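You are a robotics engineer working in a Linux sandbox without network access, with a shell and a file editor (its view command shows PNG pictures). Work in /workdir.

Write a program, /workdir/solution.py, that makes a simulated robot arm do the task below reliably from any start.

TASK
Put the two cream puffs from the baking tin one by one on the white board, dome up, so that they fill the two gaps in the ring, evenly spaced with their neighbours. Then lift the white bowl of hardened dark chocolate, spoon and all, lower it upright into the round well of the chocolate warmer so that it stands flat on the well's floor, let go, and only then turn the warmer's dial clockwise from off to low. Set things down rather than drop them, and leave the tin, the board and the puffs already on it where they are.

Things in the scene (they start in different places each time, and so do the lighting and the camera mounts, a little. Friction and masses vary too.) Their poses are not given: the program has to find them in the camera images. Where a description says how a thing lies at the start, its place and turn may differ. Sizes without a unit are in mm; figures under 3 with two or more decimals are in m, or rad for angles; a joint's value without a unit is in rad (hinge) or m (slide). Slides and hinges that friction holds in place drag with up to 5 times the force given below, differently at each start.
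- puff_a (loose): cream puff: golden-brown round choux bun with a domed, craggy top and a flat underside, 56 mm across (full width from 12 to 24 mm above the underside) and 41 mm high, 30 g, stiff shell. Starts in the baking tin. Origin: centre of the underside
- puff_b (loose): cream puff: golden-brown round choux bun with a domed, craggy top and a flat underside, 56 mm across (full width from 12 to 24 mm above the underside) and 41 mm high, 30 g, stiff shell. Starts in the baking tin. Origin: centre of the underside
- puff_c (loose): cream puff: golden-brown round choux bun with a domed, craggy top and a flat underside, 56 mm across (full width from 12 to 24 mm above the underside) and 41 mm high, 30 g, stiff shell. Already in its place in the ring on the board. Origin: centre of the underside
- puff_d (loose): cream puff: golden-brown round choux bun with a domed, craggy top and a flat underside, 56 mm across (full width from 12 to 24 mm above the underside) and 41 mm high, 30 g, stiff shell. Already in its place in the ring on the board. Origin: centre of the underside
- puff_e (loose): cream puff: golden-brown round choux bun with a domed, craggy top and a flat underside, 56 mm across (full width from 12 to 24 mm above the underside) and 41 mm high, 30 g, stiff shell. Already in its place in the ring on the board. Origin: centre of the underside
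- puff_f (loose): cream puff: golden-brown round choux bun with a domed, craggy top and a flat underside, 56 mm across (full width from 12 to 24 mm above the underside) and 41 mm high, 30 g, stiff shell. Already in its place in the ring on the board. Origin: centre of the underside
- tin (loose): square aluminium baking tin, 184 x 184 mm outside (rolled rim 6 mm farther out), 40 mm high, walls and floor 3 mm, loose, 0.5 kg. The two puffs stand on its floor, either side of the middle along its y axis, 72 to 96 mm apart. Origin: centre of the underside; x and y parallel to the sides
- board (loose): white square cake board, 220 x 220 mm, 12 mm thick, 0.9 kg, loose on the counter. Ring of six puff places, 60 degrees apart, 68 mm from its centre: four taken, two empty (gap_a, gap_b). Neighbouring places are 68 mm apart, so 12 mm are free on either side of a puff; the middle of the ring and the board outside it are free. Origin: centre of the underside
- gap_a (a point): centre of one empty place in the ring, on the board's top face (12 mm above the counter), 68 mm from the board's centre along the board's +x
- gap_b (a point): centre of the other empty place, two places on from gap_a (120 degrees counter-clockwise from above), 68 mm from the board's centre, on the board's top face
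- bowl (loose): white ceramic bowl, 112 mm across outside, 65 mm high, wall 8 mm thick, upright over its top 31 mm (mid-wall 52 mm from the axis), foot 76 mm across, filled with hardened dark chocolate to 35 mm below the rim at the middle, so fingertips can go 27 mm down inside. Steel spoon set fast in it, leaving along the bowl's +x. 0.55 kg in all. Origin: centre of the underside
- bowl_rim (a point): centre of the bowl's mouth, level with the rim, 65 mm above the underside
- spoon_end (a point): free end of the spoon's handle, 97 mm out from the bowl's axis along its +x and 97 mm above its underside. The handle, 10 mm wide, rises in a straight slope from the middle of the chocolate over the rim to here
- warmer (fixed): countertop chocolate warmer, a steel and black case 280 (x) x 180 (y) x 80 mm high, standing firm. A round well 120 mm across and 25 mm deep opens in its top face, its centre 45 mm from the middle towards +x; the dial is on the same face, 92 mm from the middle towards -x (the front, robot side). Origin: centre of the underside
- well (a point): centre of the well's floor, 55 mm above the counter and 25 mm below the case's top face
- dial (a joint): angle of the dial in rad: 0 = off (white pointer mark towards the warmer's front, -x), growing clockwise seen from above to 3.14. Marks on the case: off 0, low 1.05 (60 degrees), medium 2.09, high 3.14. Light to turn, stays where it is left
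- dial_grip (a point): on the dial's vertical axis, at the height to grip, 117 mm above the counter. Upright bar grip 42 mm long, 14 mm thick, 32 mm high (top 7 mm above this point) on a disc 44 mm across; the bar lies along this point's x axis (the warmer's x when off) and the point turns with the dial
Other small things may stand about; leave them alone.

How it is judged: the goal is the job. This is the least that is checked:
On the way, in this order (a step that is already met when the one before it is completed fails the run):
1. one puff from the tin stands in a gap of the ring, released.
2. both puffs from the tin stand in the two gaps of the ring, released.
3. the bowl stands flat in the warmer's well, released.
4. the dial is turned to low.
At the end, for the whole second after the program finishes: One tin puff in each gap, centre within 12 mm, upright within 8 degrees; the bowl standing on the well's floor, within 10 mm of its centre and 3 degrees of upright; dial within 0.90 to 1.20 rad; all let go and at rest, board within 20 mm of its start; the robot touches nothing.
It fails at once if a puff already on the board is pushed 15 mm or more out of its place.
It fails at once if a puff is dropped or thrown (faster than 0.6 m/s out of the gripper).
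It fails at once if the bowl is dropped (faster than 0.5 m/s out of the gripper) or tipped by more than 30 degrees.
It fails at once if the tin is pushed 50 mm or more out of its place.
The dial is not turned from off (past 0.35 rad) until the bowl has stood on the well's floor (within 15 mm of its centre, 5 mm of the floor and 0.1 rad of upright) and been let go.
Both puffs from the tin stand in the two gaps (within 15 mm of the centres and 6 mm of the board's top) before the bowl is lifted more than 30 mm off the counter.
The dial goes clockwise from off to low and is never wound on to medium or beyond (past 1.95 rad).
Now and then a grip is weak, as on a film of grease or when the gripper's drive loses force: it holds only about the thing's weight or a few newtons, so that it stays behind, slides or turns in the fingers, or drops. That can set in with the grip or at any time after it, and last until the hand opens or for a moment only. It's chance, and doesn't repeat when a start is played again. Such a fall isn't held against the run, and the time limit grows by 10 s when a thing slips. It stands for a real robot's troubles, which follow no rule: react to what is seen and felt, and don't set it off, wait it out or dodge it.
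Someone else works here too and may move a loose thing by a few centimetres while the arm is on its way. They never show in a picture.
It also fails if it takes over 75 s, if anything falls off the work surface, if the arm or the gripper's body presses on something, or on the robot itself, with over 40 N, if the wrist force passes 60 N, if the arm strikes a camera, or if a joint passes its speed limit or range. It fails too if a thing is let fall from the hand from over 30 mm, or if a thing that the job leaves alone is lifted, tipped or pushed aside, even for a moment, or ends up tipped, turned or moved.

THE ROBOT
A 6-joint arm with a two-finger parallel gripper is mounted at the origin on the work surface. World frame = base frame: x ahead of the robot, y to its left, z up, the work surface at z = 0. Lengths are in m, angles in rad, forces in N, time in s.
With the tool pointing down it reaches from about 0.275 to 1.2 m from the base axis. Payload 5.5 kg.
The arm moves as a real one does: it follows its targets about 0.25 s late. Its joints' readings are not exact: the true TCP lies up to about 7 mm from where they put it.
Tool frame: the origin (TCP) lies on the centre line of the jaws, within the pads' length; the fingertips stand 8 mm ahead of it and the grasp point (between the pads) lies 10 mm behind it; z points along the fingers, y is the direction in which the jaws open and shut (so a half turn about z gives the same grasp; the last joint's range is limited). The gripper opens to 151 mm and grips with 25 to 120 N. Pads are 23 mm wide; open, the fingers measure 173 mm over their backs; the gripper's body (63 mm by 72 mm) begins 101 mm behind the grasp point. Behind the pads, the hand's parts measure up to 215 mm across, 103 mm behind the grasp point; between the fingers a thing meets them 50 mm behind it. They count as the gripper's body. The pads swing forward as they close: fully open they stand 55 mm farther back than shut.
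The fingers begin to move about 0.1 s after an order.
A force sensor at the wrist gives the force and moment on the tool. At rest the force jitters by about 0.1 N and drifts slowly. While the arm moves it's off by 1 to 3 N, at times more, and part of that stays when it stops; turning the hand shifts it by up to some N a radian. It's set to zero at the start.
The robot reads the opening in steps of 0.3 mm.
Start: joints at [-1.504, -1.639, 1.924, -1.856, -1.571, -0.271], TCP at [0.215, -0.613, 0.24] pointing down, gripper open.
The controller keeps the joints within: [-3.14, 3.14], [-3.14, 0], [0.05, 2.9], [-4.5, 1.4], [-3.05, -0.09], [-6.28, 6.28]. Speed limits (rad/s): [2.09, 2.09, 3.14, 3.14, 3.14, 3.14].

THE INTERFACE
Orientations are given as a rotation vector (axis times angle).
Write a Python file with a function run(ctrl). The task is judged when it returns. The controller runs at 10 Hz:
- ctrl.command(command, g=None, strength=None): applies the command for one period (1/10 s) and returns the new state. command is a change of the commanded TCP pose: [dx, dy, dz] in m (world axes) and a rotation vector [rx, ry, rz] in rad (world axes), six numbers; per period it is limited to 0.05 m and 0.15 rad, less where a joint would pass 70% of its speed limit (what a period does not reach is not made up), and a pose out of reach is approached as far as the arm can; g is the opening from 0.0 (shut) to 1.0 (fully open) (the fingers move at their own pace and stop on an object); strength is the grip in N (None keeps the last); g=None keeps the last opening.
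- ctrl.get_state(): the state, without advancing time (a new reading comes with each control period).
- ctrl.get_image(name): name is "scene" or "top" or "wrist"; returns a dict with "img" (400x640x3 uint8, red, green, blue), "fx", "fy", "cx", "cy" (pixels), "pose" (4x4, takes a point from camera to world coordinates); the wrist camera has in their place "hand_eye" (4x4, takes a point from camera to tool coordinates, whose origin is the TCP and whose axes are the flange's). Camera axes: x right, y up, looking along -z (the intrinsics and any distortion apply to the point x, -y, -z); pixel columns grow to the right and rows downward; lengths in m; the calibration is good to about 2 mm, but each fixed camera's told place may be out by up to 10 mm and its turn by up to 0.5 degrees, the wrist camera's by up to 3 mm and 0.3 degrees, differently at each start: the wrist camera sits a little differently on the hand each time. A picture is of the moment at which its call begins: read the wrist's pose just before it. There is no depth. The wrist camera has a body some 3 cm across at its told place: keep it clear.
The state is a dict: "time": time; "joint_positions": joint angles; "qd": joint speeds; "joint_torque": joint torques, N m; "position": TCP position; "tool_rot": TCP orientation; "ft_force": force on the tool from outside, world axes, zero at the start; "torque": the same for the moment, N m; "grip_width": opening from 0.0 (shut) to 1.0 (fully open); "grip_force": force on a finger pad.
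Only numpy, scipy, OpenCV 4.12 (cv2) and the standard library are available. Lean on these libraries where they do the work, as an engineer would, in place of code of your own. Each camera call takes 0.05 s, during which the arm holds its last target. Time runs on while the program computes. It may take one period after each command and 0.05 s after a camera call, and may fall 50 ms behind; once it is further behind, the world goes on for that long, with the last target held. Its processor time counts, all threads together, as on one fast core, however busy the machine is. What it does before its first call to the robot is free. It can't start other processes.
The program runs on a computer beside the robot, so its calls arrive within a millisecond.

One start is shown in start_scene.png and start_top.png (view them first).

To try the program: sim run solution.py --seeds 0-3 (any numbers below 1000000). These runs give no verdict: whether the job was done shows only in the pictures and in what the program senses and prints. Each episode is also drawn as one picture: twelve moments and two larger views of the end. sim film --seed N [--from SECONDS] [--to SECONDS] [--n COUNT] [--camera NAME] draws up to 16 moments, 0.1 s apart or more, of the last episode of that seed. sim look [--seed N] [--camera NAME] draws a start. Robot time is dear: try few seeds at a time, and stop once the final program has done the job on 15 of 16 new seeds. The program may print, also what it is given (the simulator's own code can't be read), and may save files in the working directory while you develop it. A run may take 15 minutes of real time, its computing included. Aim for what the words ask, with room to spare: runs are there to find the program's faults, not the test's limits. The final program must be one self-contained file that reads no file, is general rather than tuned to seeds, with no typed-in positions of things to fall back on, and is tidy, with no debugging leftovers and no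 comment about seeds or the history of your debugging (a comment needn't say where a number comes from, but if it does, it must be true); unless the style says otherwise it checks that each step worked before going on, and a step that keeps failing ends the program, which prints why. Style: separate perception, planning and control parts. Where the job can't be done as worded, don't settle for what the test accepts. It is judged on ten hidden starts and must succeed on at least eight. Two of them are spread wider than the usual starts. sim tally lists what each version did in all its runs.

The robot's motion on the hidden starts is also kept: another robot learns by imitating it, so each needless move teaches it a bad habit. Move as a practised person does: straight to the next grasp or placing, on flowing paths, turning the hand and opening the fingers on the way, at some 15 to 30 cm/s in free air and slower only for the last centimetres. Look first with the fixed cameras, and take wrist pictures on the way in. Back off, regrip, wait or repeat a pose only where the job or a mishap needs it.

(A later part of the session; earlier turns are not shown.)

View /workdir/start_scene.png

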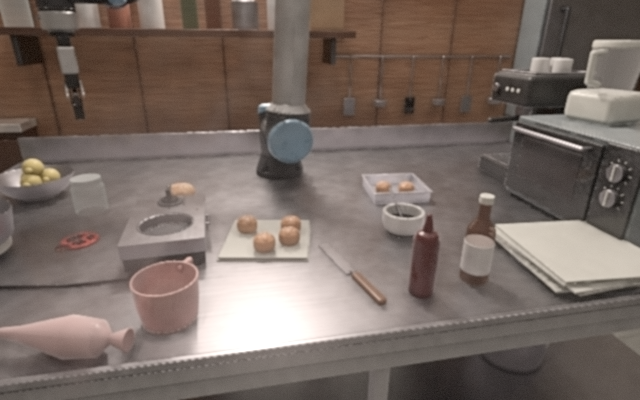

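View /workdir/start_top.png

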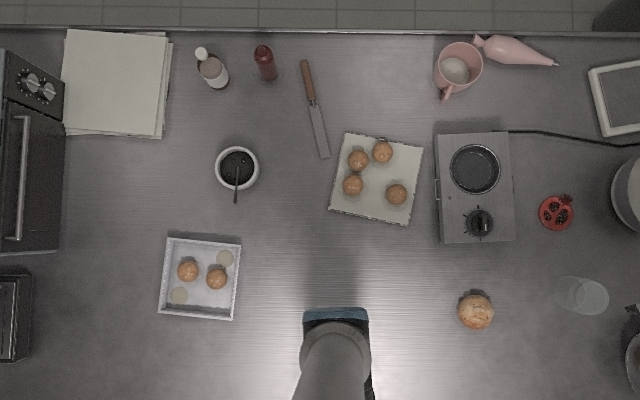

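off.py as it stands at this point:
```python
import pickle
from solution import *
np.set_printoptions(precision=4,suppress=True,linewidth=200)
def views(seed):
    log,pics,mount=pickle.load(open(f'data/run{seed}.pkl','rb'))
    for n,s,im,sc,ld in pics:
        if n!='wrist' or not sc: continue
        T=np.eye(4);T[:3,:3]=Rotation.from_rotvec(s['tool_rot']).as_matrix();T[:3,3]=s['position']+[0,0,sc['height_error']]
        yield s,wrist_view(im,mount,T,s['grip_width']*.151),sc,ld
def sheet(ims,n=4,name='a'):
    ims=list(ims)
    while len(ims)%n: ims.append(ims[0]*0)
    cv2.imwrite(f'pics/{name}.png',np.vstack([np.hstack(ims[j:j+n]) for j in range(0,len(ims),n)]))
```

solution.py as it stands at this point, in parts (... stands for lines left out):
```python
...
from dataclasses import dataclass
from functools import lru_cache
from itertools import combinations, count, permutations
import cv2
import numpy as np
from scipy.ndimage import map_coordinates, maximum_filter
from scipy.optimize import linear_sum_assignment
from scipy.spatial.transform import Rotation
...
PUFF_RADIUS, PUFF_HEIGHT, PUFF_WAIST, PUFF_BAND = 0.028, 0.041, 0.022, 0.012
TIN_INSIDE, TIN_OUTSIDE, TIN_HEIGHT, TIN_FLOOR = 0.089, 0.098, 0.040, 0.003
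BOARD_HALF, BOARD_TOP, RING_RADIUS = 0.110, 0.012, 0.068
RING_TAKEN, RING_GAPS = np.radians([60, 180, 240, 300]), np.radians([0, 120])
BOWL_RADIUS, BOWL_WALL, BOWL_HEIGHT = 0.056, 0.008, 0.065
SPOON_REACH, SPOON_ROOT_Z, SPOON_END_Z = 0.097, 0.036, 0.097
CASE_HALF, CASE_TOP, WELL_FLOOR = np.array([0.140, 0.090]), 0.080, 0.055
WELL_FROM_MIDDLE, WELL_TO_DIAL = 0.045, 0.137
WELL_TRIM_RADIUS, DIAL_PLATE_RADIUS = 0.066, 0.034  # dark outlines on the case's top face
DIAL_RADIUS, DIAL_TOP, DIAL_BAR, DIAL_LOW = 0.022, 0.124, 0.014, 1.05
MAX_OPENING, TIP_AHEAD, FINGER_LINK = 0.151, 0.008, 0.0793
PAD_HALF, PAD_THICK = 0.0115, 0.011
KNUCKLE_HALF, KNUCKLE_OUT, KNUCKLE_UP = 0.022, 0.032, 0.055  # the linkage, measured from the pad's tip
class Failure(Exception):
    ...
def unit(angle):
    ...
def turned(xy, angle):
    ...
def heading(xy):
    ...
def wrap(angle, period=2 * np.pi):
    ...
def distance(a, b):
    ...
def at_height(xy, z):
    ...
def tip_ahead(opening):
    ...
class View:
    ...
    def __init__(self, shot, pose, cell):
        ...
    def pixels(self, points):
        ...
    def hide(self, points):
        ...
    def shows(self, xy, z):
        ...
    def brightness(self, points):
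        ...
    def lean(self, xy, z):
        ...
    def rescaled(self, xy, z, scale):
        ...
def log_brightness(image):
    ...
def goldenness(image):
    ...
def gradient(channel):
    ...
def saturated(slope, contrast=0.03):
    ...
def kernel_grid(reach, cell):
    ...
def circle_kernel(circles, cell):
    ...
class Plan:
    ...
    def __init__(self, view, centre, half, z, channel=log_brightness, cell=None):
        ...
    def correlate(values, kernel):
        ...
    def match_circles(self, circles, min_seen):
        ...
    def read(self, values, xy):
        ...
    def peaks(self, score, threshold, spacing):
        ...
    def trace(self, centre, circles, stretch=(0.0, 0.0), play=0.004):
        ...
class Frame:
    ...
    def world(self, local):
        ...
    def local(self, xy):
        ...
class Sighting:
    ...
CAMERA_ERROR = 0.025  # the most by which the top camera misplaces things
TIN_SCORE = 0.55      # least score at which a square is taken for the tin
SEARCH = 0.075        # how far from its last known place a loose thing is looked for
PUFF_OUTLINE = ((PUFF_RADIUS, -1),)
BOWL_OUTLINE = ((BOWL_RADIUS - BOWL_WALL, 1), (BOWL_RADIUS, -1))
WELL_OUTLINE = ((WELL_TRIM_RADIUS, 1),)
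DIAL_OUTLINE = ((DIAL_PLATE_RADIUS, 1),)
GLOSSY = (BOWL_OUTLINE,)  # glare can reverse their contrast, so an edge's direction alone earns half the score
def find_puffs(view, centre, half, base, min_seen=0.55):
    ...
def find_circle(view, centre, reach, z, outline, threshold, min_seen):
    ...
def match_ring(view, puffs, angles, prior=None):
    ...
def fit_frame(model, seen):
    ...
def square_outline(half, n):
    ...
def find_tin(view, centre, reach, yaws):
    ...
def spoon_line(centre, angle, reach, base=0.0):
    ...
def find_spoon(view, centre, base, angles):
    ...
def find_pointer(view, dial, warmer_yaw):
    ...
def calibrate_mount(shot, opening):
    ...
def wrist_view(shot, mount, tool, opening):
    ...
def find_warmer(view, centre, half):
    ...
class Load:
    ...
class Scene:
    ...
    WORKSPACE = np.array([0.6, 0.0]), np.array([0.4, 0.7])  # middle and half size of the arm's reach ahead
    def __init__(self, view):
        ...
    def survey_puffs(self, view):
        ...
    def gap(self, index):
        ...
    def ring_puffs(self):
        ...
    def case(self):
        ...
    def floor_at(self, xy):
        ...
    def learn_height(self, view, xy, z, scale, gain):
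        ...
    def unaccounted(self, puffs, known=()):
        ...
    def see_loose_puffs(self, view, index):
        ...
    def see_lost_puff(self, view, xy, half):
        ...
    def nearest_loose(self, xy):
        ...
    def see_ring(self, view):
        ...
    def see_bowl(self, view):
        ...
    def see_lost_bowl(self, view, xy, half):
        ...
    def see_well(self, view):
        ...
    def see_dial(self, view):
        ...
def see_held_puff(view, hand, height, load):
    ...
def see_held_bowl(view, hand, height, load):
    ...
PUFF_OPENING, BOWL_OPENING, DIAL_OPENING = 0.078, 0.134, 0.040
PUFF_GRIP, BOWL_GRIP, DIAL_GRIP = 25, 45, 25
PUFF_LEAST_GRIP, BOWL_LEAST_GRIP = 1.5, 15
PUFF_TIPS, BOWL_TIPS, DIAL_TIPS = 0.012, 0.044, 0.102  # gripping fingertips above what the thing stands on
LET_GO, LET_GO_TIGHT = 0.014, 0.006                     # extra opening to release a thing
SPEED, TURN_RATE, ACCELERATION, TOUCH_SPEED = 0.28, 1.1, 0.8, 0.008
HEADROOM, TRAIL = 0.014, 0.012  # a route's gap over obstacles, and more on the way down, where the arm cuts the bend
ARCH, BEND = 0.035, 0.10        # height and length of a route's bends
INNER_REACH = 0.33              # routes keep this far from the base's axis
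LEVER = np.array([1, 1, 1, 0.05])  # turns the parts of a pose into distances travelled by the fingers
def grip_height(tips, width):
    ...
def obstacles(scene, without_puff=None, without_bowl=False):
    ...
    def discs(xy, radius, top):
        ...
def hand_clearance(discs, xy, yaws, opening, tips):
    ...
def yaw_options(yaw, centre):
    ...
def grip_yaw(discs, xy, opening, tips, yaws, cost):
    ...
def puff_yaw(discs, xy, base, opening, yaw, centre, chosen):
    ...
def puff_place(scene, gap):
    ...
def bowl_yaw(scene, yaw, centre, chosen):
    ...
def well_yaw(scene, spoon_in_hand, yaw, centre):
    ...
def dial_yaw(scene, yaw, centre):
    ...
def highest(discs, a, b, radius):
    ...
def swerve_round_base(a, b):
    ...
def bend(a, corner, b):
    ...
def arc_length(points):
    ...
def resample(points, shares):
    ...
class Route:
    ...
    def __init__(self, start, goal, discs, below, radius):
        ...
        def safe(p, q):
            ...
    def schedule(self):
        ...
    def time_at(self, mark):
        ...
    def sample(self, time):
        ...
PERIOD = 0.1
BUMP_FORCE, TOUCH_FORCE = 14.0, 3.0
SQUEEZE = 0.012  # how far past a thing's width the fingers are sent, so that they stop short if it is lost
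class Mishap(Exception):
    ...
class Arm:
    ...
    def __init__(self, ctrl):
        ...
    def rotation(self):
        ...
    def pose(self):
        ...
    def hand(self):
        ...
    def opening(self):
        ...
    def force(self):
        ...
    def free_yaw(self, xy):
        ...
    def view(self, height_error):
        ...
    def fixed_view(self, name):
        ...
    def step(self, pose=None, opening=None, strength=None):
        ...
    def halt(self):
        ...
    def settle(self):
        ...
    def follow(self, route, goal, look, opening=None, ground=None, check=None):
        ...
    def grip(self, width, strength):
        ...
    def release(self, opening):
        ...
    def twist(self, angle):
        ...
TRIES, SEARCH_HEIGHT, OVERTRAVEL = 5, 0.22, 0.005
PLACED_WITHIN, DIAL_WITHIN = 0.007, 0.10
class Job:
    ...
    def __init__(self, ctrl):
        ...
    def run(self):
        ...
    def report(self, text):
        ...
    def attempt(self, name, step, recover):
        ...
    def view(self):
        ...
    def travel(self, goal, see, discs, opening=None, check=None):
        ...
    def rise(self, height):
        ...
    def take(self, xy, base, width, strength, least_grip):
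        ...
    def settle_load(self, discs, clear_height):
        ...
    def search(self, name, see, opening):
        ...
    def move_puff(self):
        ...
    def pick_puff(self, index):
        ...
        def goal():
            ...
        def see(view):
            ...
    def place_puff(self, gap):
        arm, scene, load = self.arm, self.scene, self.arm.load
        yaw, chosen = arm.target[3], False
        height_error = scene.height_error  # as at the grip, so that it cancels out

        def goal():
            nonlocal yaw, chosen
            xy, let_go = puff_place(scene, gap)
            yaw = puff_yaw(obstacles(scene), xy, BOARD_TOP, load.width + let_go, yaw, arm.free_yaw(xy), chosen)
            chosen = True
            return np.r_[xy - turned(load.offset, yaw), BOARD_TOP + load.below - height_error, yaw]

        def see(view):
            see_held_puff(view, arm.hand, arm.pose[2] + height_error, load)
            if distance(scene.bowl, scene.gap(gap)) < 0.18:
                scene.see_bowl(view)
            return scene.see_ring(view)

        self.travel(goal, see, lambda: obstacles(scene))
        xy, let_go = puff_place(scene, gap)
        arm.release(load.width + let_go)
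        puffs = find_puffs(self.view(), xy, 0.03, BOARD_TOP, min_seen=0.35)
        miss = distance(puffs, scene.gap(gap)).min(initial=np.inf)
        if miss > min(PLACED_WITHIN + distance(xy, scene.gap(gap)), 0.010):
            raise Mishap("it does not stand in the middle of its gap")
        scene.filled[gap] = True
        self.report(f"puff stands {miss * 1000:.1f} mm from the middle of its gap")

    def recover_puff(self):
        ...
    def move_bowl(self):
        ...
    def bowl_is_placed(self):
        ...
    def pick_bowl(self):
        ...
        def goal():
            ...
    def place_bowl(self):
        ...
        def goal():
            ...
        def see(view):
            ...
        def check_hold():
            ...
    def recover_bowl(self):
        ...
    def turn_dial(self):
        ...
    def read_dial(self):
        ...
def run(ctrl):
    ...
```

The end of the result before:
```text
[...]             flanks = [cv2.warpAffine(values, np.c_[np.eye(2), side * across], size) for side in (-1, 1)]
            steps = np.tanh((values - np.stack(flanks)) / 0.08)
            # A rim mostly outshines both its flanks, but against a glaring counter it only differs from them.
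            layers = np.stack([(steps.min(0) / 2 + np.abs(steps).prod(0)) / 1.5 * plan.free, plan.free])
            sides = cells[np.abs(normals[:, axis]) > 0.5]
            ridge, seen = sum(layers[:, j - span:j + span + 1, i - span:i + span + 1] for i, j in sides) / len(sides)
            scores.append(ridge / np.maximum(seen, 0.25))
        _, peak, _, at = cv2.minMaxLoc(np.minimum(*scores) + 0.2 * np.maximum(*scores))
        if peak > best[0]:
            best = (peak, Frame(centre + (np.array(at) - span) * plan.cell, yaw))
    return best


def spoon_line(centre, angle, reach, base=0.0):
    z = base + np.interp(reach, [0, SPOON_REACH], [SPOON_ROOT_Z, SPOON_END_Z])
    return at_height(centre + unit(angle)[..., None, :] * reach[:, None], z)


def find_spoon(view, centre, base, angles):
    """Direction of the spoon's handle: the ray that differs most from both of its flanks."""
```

```bash
cd /workdir; sed -i 's/# as at the grip, so that it cancels out/# held fixed, so that it cancels between the grip and the landing/' solution.py; python3 - <<'E'
from off import *
D=np.array([[.5,0,.03,.05]])
for a,b in (([.215,-.613,.24,-1.2],[.26,.38,.015,-1.2]),([.5,.3,.13,0],[.501,.3,.015,0]),([.5,0,.05,0],[.5,0,.015,1.]),([.5,0,.02,0],[.5,0,.2,0])):
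    r=Route(np.array(a),np.array(b),D,0,.06); print(r.times[-1].round(2),round(r.gate_time,2),np.linalg.norm(r.poses[:,:2],axis=1).min().round(3),r.poses[:,2].max(),r.sample(0)[2],np.isfinite(r.times).all())
E
sim run solution.py --seeds 1000-1007 | grep -v drawn
```

```text
4.23 4.05 0.329 0.24 0.0 True
0.84 0.02 0.583 0.13 1.0 True
1.57 1.07 0.5 0.064 0.0 True
1.07 1.07 0.5 0.2 1.0 True
seed 1000: ran (31.11 s, 0.51 s of it while the program computed)
  peaks (forces smoothed over 0.04 s; joint_speed as a share of its limit): {'wrist_N': 25.56, 'joint_speed': 0.42}; upsets: ['bowl was moved 30 mm at 3.6 s']
  printed:
      9.4 s: puff stands 0.9 mm from the middle of its gap
     17.1 s: puff stands 0.4 mm from the middle of its gap
     24.5 s: bowl stands 1.1 mm from the middle of the well
     29.8 s: dial stands at 1.02 rad
seed 1001: ran (30.51 s, 0.41 s of it while the program computed)
  peaks (forces smoothed over 0.04 s; joint_speed as a share of its limit): {'wrist_N': 16.46, 'joint_speed': 0.39}; upsets: ['bowl was moved 31 mm at 10.7 s']
  printed:
      8.5 s: puff stands 1.4 mm from the middle of its gap
     15.3 s: puff stands 1.3 mm from the middle of its gap
     24.0 s: bowl stands 1.1 mm from the middle of the well
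     29.2 s: dial stands at 1.04 rad
seed 1002: ran (29.39 s, 0.44 s of it while the program computed)
  peaks (forces smoothed over 0.04 s; joint_speed as a share of its limit): {'wrist_N': 22.69, 'joint_speed': 0.44}
  printed:
      8.8 s: puff stands 1.4 mm from the middle of its gap
     15.8 s: puff stands 0.7 mm from the middle of its gap
     23.0 s: bowl stands 1.5 mm from the middle of the well
     28.0 s: dial stands at 1.08 rad
seed 1003: ran (30.94 s, 0.29 s of it while the program computed)
  peaks (forces smoothed over 0.04 s; joint_speed as a share of its limit): {'wrist_N': 29.77, 'joint_speed': 0.51}; upsets: ['bowl was moved 34 mm at 3.3 s']
  printed:
      9.3 s: puff stands 1.3 mm from the middle of its gap
     16.5 s: puff stands 1.1 mm from the middle of its gap
     24.3 s: bowl stands 1.2 mm from the middle of the well
     29.6 s: dial stands at 1.04 rad
seed 1004: ran (30.71 s, 0.41 s of it while the program computed)
  peaks (forces smoothed over 0.04 s; joint_speed as a share of its limit): {'wrist_N': 28.47, 'joint_speed': 0.46}; upsets: ['bowl was moved 32 mm at 3.9 s']
  printed:
      9.8 s: puff stands 1.3 mm from the middle of its gap
     17.2 s: puff stands 2.7 mm from the middle of its gap
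     24.2 s: bowl stands 1.4 mm from the middle of the well
     29.4 s: dial stands at 1.04 rad
seed 1005: ran (29.97 s, 0.32 s of it while the program computed)
  peaks (forces smoothed over 0.04 s; joint_speed as a share of its limit): {'wrist_N': 19.07, 'joint_speed': 0.4}
  printed:
      8.9 s: puff stands 1.2 mm from the middle of its gap
     16.1 s: puff stands 2.4 mm from the middle of its gap
     23.4 s: bowl stands 0.8 mm from the middle of the well
     28.6 s: dial stands at 1.02 rad
seed 1006: ran (31.63 s, 0.33 s of it while the program computed)
  peaks (forces smoothed over 0.04 s; joint_speed as a share of its limit): {'wrist_N': 18.75, 'joint_speed': 0.42}; upsets: ['bowl was moved 27 mm at 4.2 s']
  printed:
      9.0 s: puff stands 2.7 mm from the middle of its gap
     17.0 s: puff stands 1.5 mm from the middle of its gap
     25.0 s: bowl stands 1.6 mm from the middle of the well
     30.3 s: dial stands at 1.07 rad
seed 1007: ran (32.29 s, 0.39 s of it while the program computed)
  peaks (forces smoothed over 0.04 s; joint_speed as a share of its limit): {'wrist_N': 18.0, 'joint_speed': 0.51}; upsets: ['bowl was moved 19 mm at 3.5 s']
  printed:
      8.9 s: puff stands 0.5 mm from the middle of its gap
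     12.2 s: placing a puff: it slipped out of the fingers
     18.5 s: puff stands 0.6 mm from the middle of its gap
     25.9 s: bowl stands 1.6 mm from the middle of the well
     30.9 s: dial stands at 1.04 rad
8 run
```

```bash
cd /workdir; sim run solution.py --seeds 1008-1015 | grep -v drawn; python3 - <<'E'
import cv2,glob,numpy as np
ims=[]
for s in range(1000,1016):
    im=cv2.imread(sorted(glob.glob(f'pics/film_*_{s}.png'))[-1]); e=im[675:]
    ims.append(cv2.putText(np.hstack([e[30:370,60:600],e[100:370,740:1140].repeat(1,0)[np.linspace(0,269,340).astype(int)][:,np.linspace(0,399,460).astype(int)]]).copy(),str(s),(5,20),0,.7,(0,255,0),2))
for k,n in((0,'a'),(8,'b')): cv2.imwrite(f'pics/{n}.png',np.vstack([np.hstack(ims[j:j+2]) for j in range(k,k+8,2)]))
E
sim tally
```

View /workdir/pics/a.png

View /workdir/pics/b.png

```text
seed 1008: ran (29.97 s, 0.42 s of it while the program computed)
  peaks (forces smoothed over 0.04 s; joint_speed as a share of its limit): {'wrist_N': 43.25, 'joint_speed': 0.42}; upsets: ['bowl was moved 19 mm at 4.2 s']
  printed:
      8.4 s: puff stands 2.2 mm from the middle of its gap
     15.2 s: puff stands 3.5 mm from the middle of its gap
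     23.4 s: bowl stands 0.6 mm from the middle of the well
     28.6 s: dial stands at 1.03 rad
seed 1009: ran (31.23 s, 0.38 s of it while the program computed)
  peaks (forces smoothed over 0.04 s; joint_speed as a share of its limit): {'wrist_N': 18.85, 'joint_speed': 0.48}; upsets: ['bowl was moved 32 mm at 3.8 s']
  printed:
      8.2 s: puff stands 1.0 mm from the middle of its gap
     15.4 s: puff stands 1.4 mm from the middle of its gap
     24.3 s: bowl stands 0.9 mm from the middle of the well
     29.9 s: dial stands at 1.04 rad
seed 1010: ran (30.41 s, 0.31 s of it while the program computed)
  peaks (forces smoothed over 0.04 s; joint_speed as a share of its limit): {'wrist_N': 23.26, 'joint_speed': 0.41}
  printed:
      9.4 s: puff stands 1.4 mm from the middle of its gap
     16.8 s: puff stands 0.4 mm from the middle of its gap
     23.9 s: bowl stands 1.6 mm from the middle of the well
     29.1 s: dial stands at 1.01 rad
seed 1011: ran (30.84 s, 0.44 s of it while the program computed)
  peaks (forces smoothed over 0.04 s; joint_speed as a share of its limit): {'wrist_N': 21.55, 'joint_speed': 0.41}; upsets: ['bowl was moved 32 mm at 4.3 s']
  printed:
      9.1 s: puff stands 0.9 mm from the middle of its gap
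     16.5 s: puff stands 1.1 mm from the middle of its gap
     24.2 s: bowl stands 1.6 mm from the middle of the well
     29.5 s: dial stands at 1.02 rad
seed 1012: ran (30.63 s, 0.38 s of it while the program computed)
  peaks (forces smoothed over 0.04 s; joint_speed as a share of its limit): {'wrist_N': 26.51, 'joint_speed': 0.43}
  printed:
      9.1 s: puff stands 0.3 mm from the middle of its gap
     16.5 s: puff stands 2.1 mm from the middle of its gap
     24.0 s: bowl stands 1.1 mm from the middle of the well
     29.3 s: dial stands at 1.03 rad
seed 1013: ran (29.53 s, 0.33 s of it while the program computed)
  peaks (forces smoothed over 0.04 s; joint_speed as a share of its limit): {'wrist_N': 25.05, 'joint_speed': 0.42}; upsets: ['bowl was moved 30 mm at 7.1 s']
  printed:
      8.6 s: puff stands 0.6 mm from the middle of its gap
     15.4 s: puff stands 0.7 mm from the middle of its gap
     22.9 s: bowl stands 1.0 mm from the middle of the well
     28.2 s: dial stands at 1.03 rad
seed 1014: ran (30.37 s, 0.37 s of it while the program computed)
  peaks (forces smoothed over 0.04 s; joint_speed as a share of its limit): {'wrist_N': 20.31, 'joint_speed': 0.42}
  printed:
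      8.5 s: puff stands 2.6 mm from the middle of its gap
     15.7 s: puff stands 1.9 mm from the middle of its gap
     24.0 s: bowl stands 1.5 mm from the middle of the well
     29.0 s: dial stands at 1.08 rad
seed 1015: ran (29.1 s, 0.35 s of it while the program computed)
  peaks (forces smoothed over 0.04 s; joint_speed as a share of its limit): {'wrist_N': 25.62, 'joint_speed': 0.4}; upsets: ['bowl was moved 29 mm at 4.2 s']
  printed:
      8.4 s: puff stands 0.4 mm from the middle of its gap
     15.2 s: puff stands 0.5 mm from the middle of its gap
     22.7 s: bowl stands 0.6 mm from the middle of the well
     27.8 s: dial stands at 1.05 rad
8 run
version 1, probe.py: 1 runs, on seeds 0; peak wrist force 0 N, highest fall 0 mm, largest shift of a thing to be left alone 0 mm
version 2, probe.py: 16 runs, on seeds 0-15; peak wrist force 0 N, highest fall 0 mm, largest shift of a thing to be left alone 0 mm
version 3, probe.py: 16 runs, on seeds 0-15; peak wrist force 0 N, highest fall 0 mm, largest shift of a thing to be left alone 0 mm
version 4, probe2.py: 1 runs, on seeds 0; peak wrist force 1 N, highest fall 0 mm, largest shift of a thing to be left alone 0 mm
version 5, dev.py: 1 runs, on seeds 0; peak wrist force 36 N, highest fall 0 mm, largest shift of a thing to be left alone 0 mm
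version 6, dev.py: 2 runs, on seeds 0-1; peak wrist force 53 N, highest fall 0 mm, largest shift of a thing to be left alone 1 mm
version 7, dev.py: 4 runs, on seeds 0-3; peak wrist force 31 N, highest fall 1 mm, largest shift of a thing to be left alone 2 mm
version 8, dev.py: 8 runs, on seeds 4-11; peak wrist force 46 N, highest fall 0 mm, largest shift of a thing to be left alone 0 mm
version 9, dev.py: 4 runs, on seeds 20-23; peak wrist force 69 N, highest fall 83 mm, largest shift of a thing to be left alone 9 mm
version 10, dev.py: 6 runs, on seeds 114,117,127,134,136,151; peak wrist force 53 N, highest fall 0 mm, largest shift of a thing to be left alone 0 mm
version 11, dev.py: 1 runs, on seeds 134; peak wrist force 16 N, highest fall 0 mm, largest shift of a thing to be left alone 0 mm
version 12, solution.py as it stands: 16 runs, on seeds 1000-1015; peak wrist force 43 N, highest fall 0 mm, largest shift of a thing to be left alone 0 mm
```

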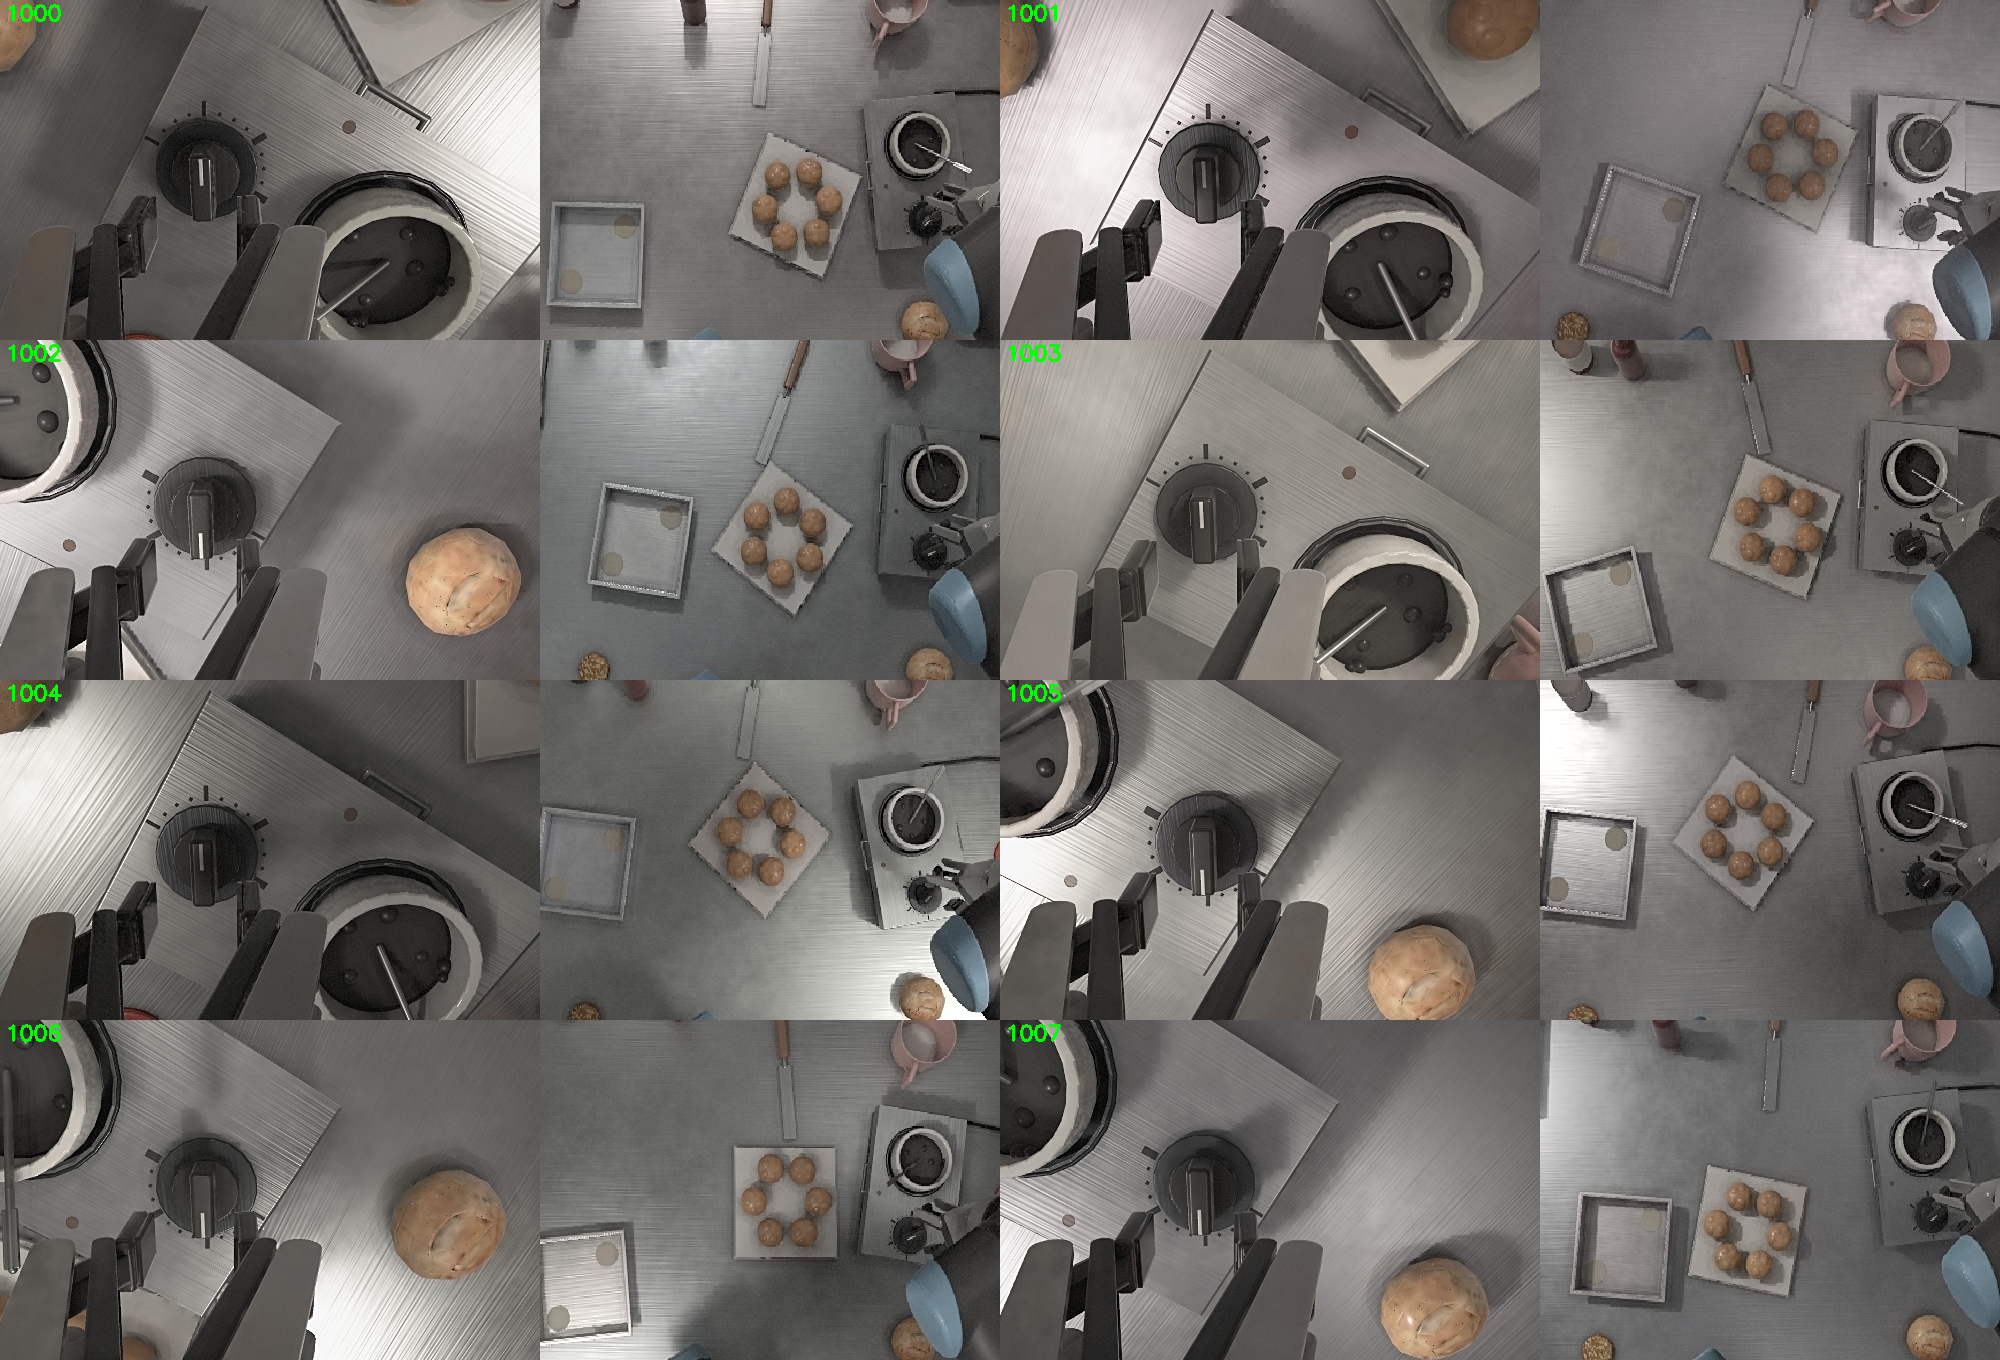

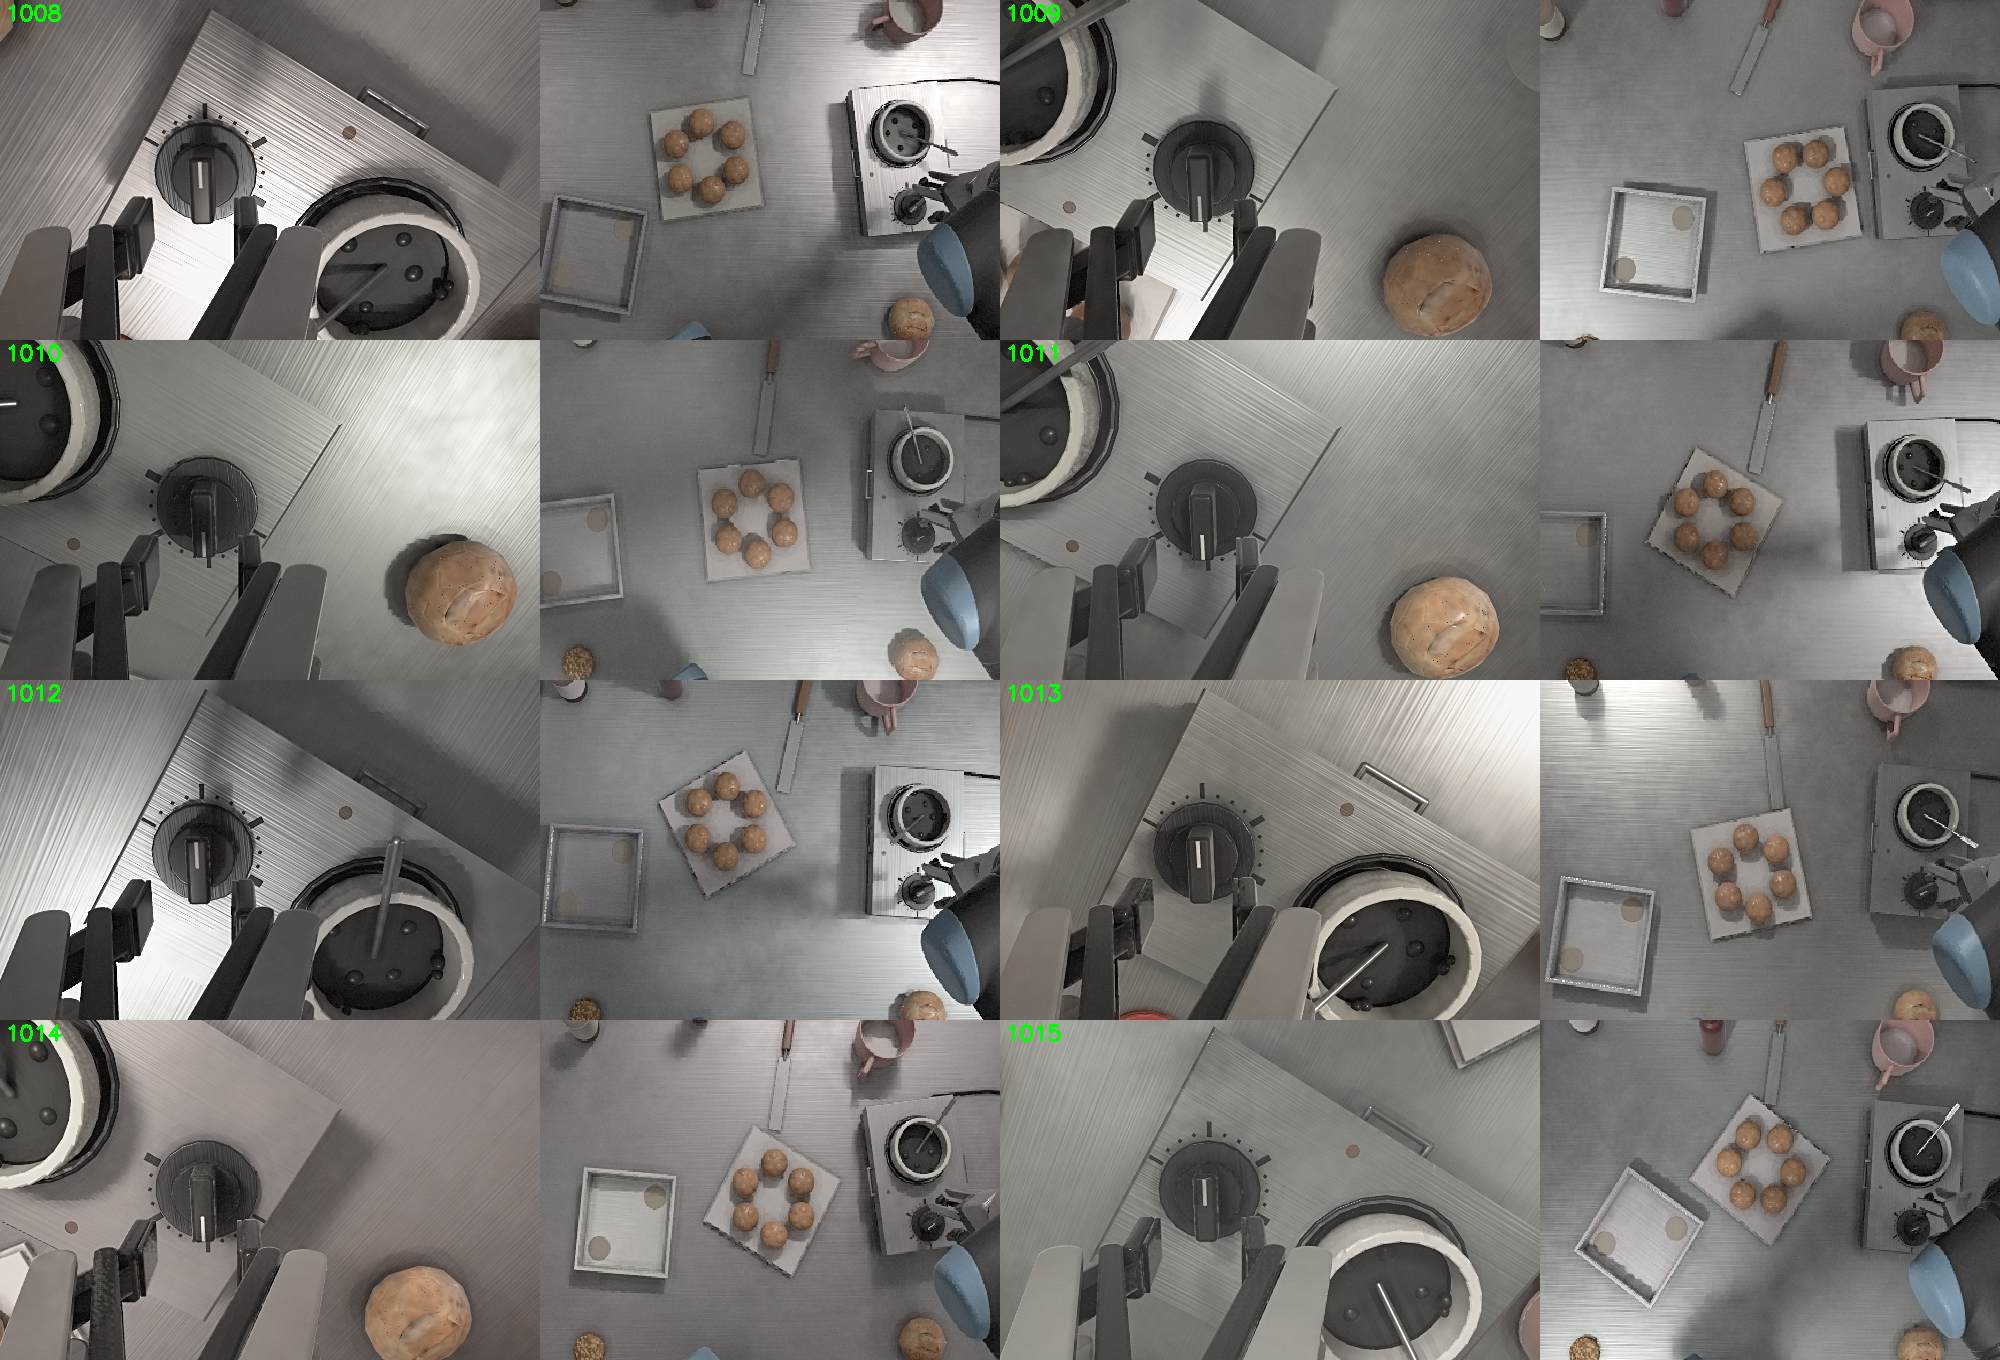

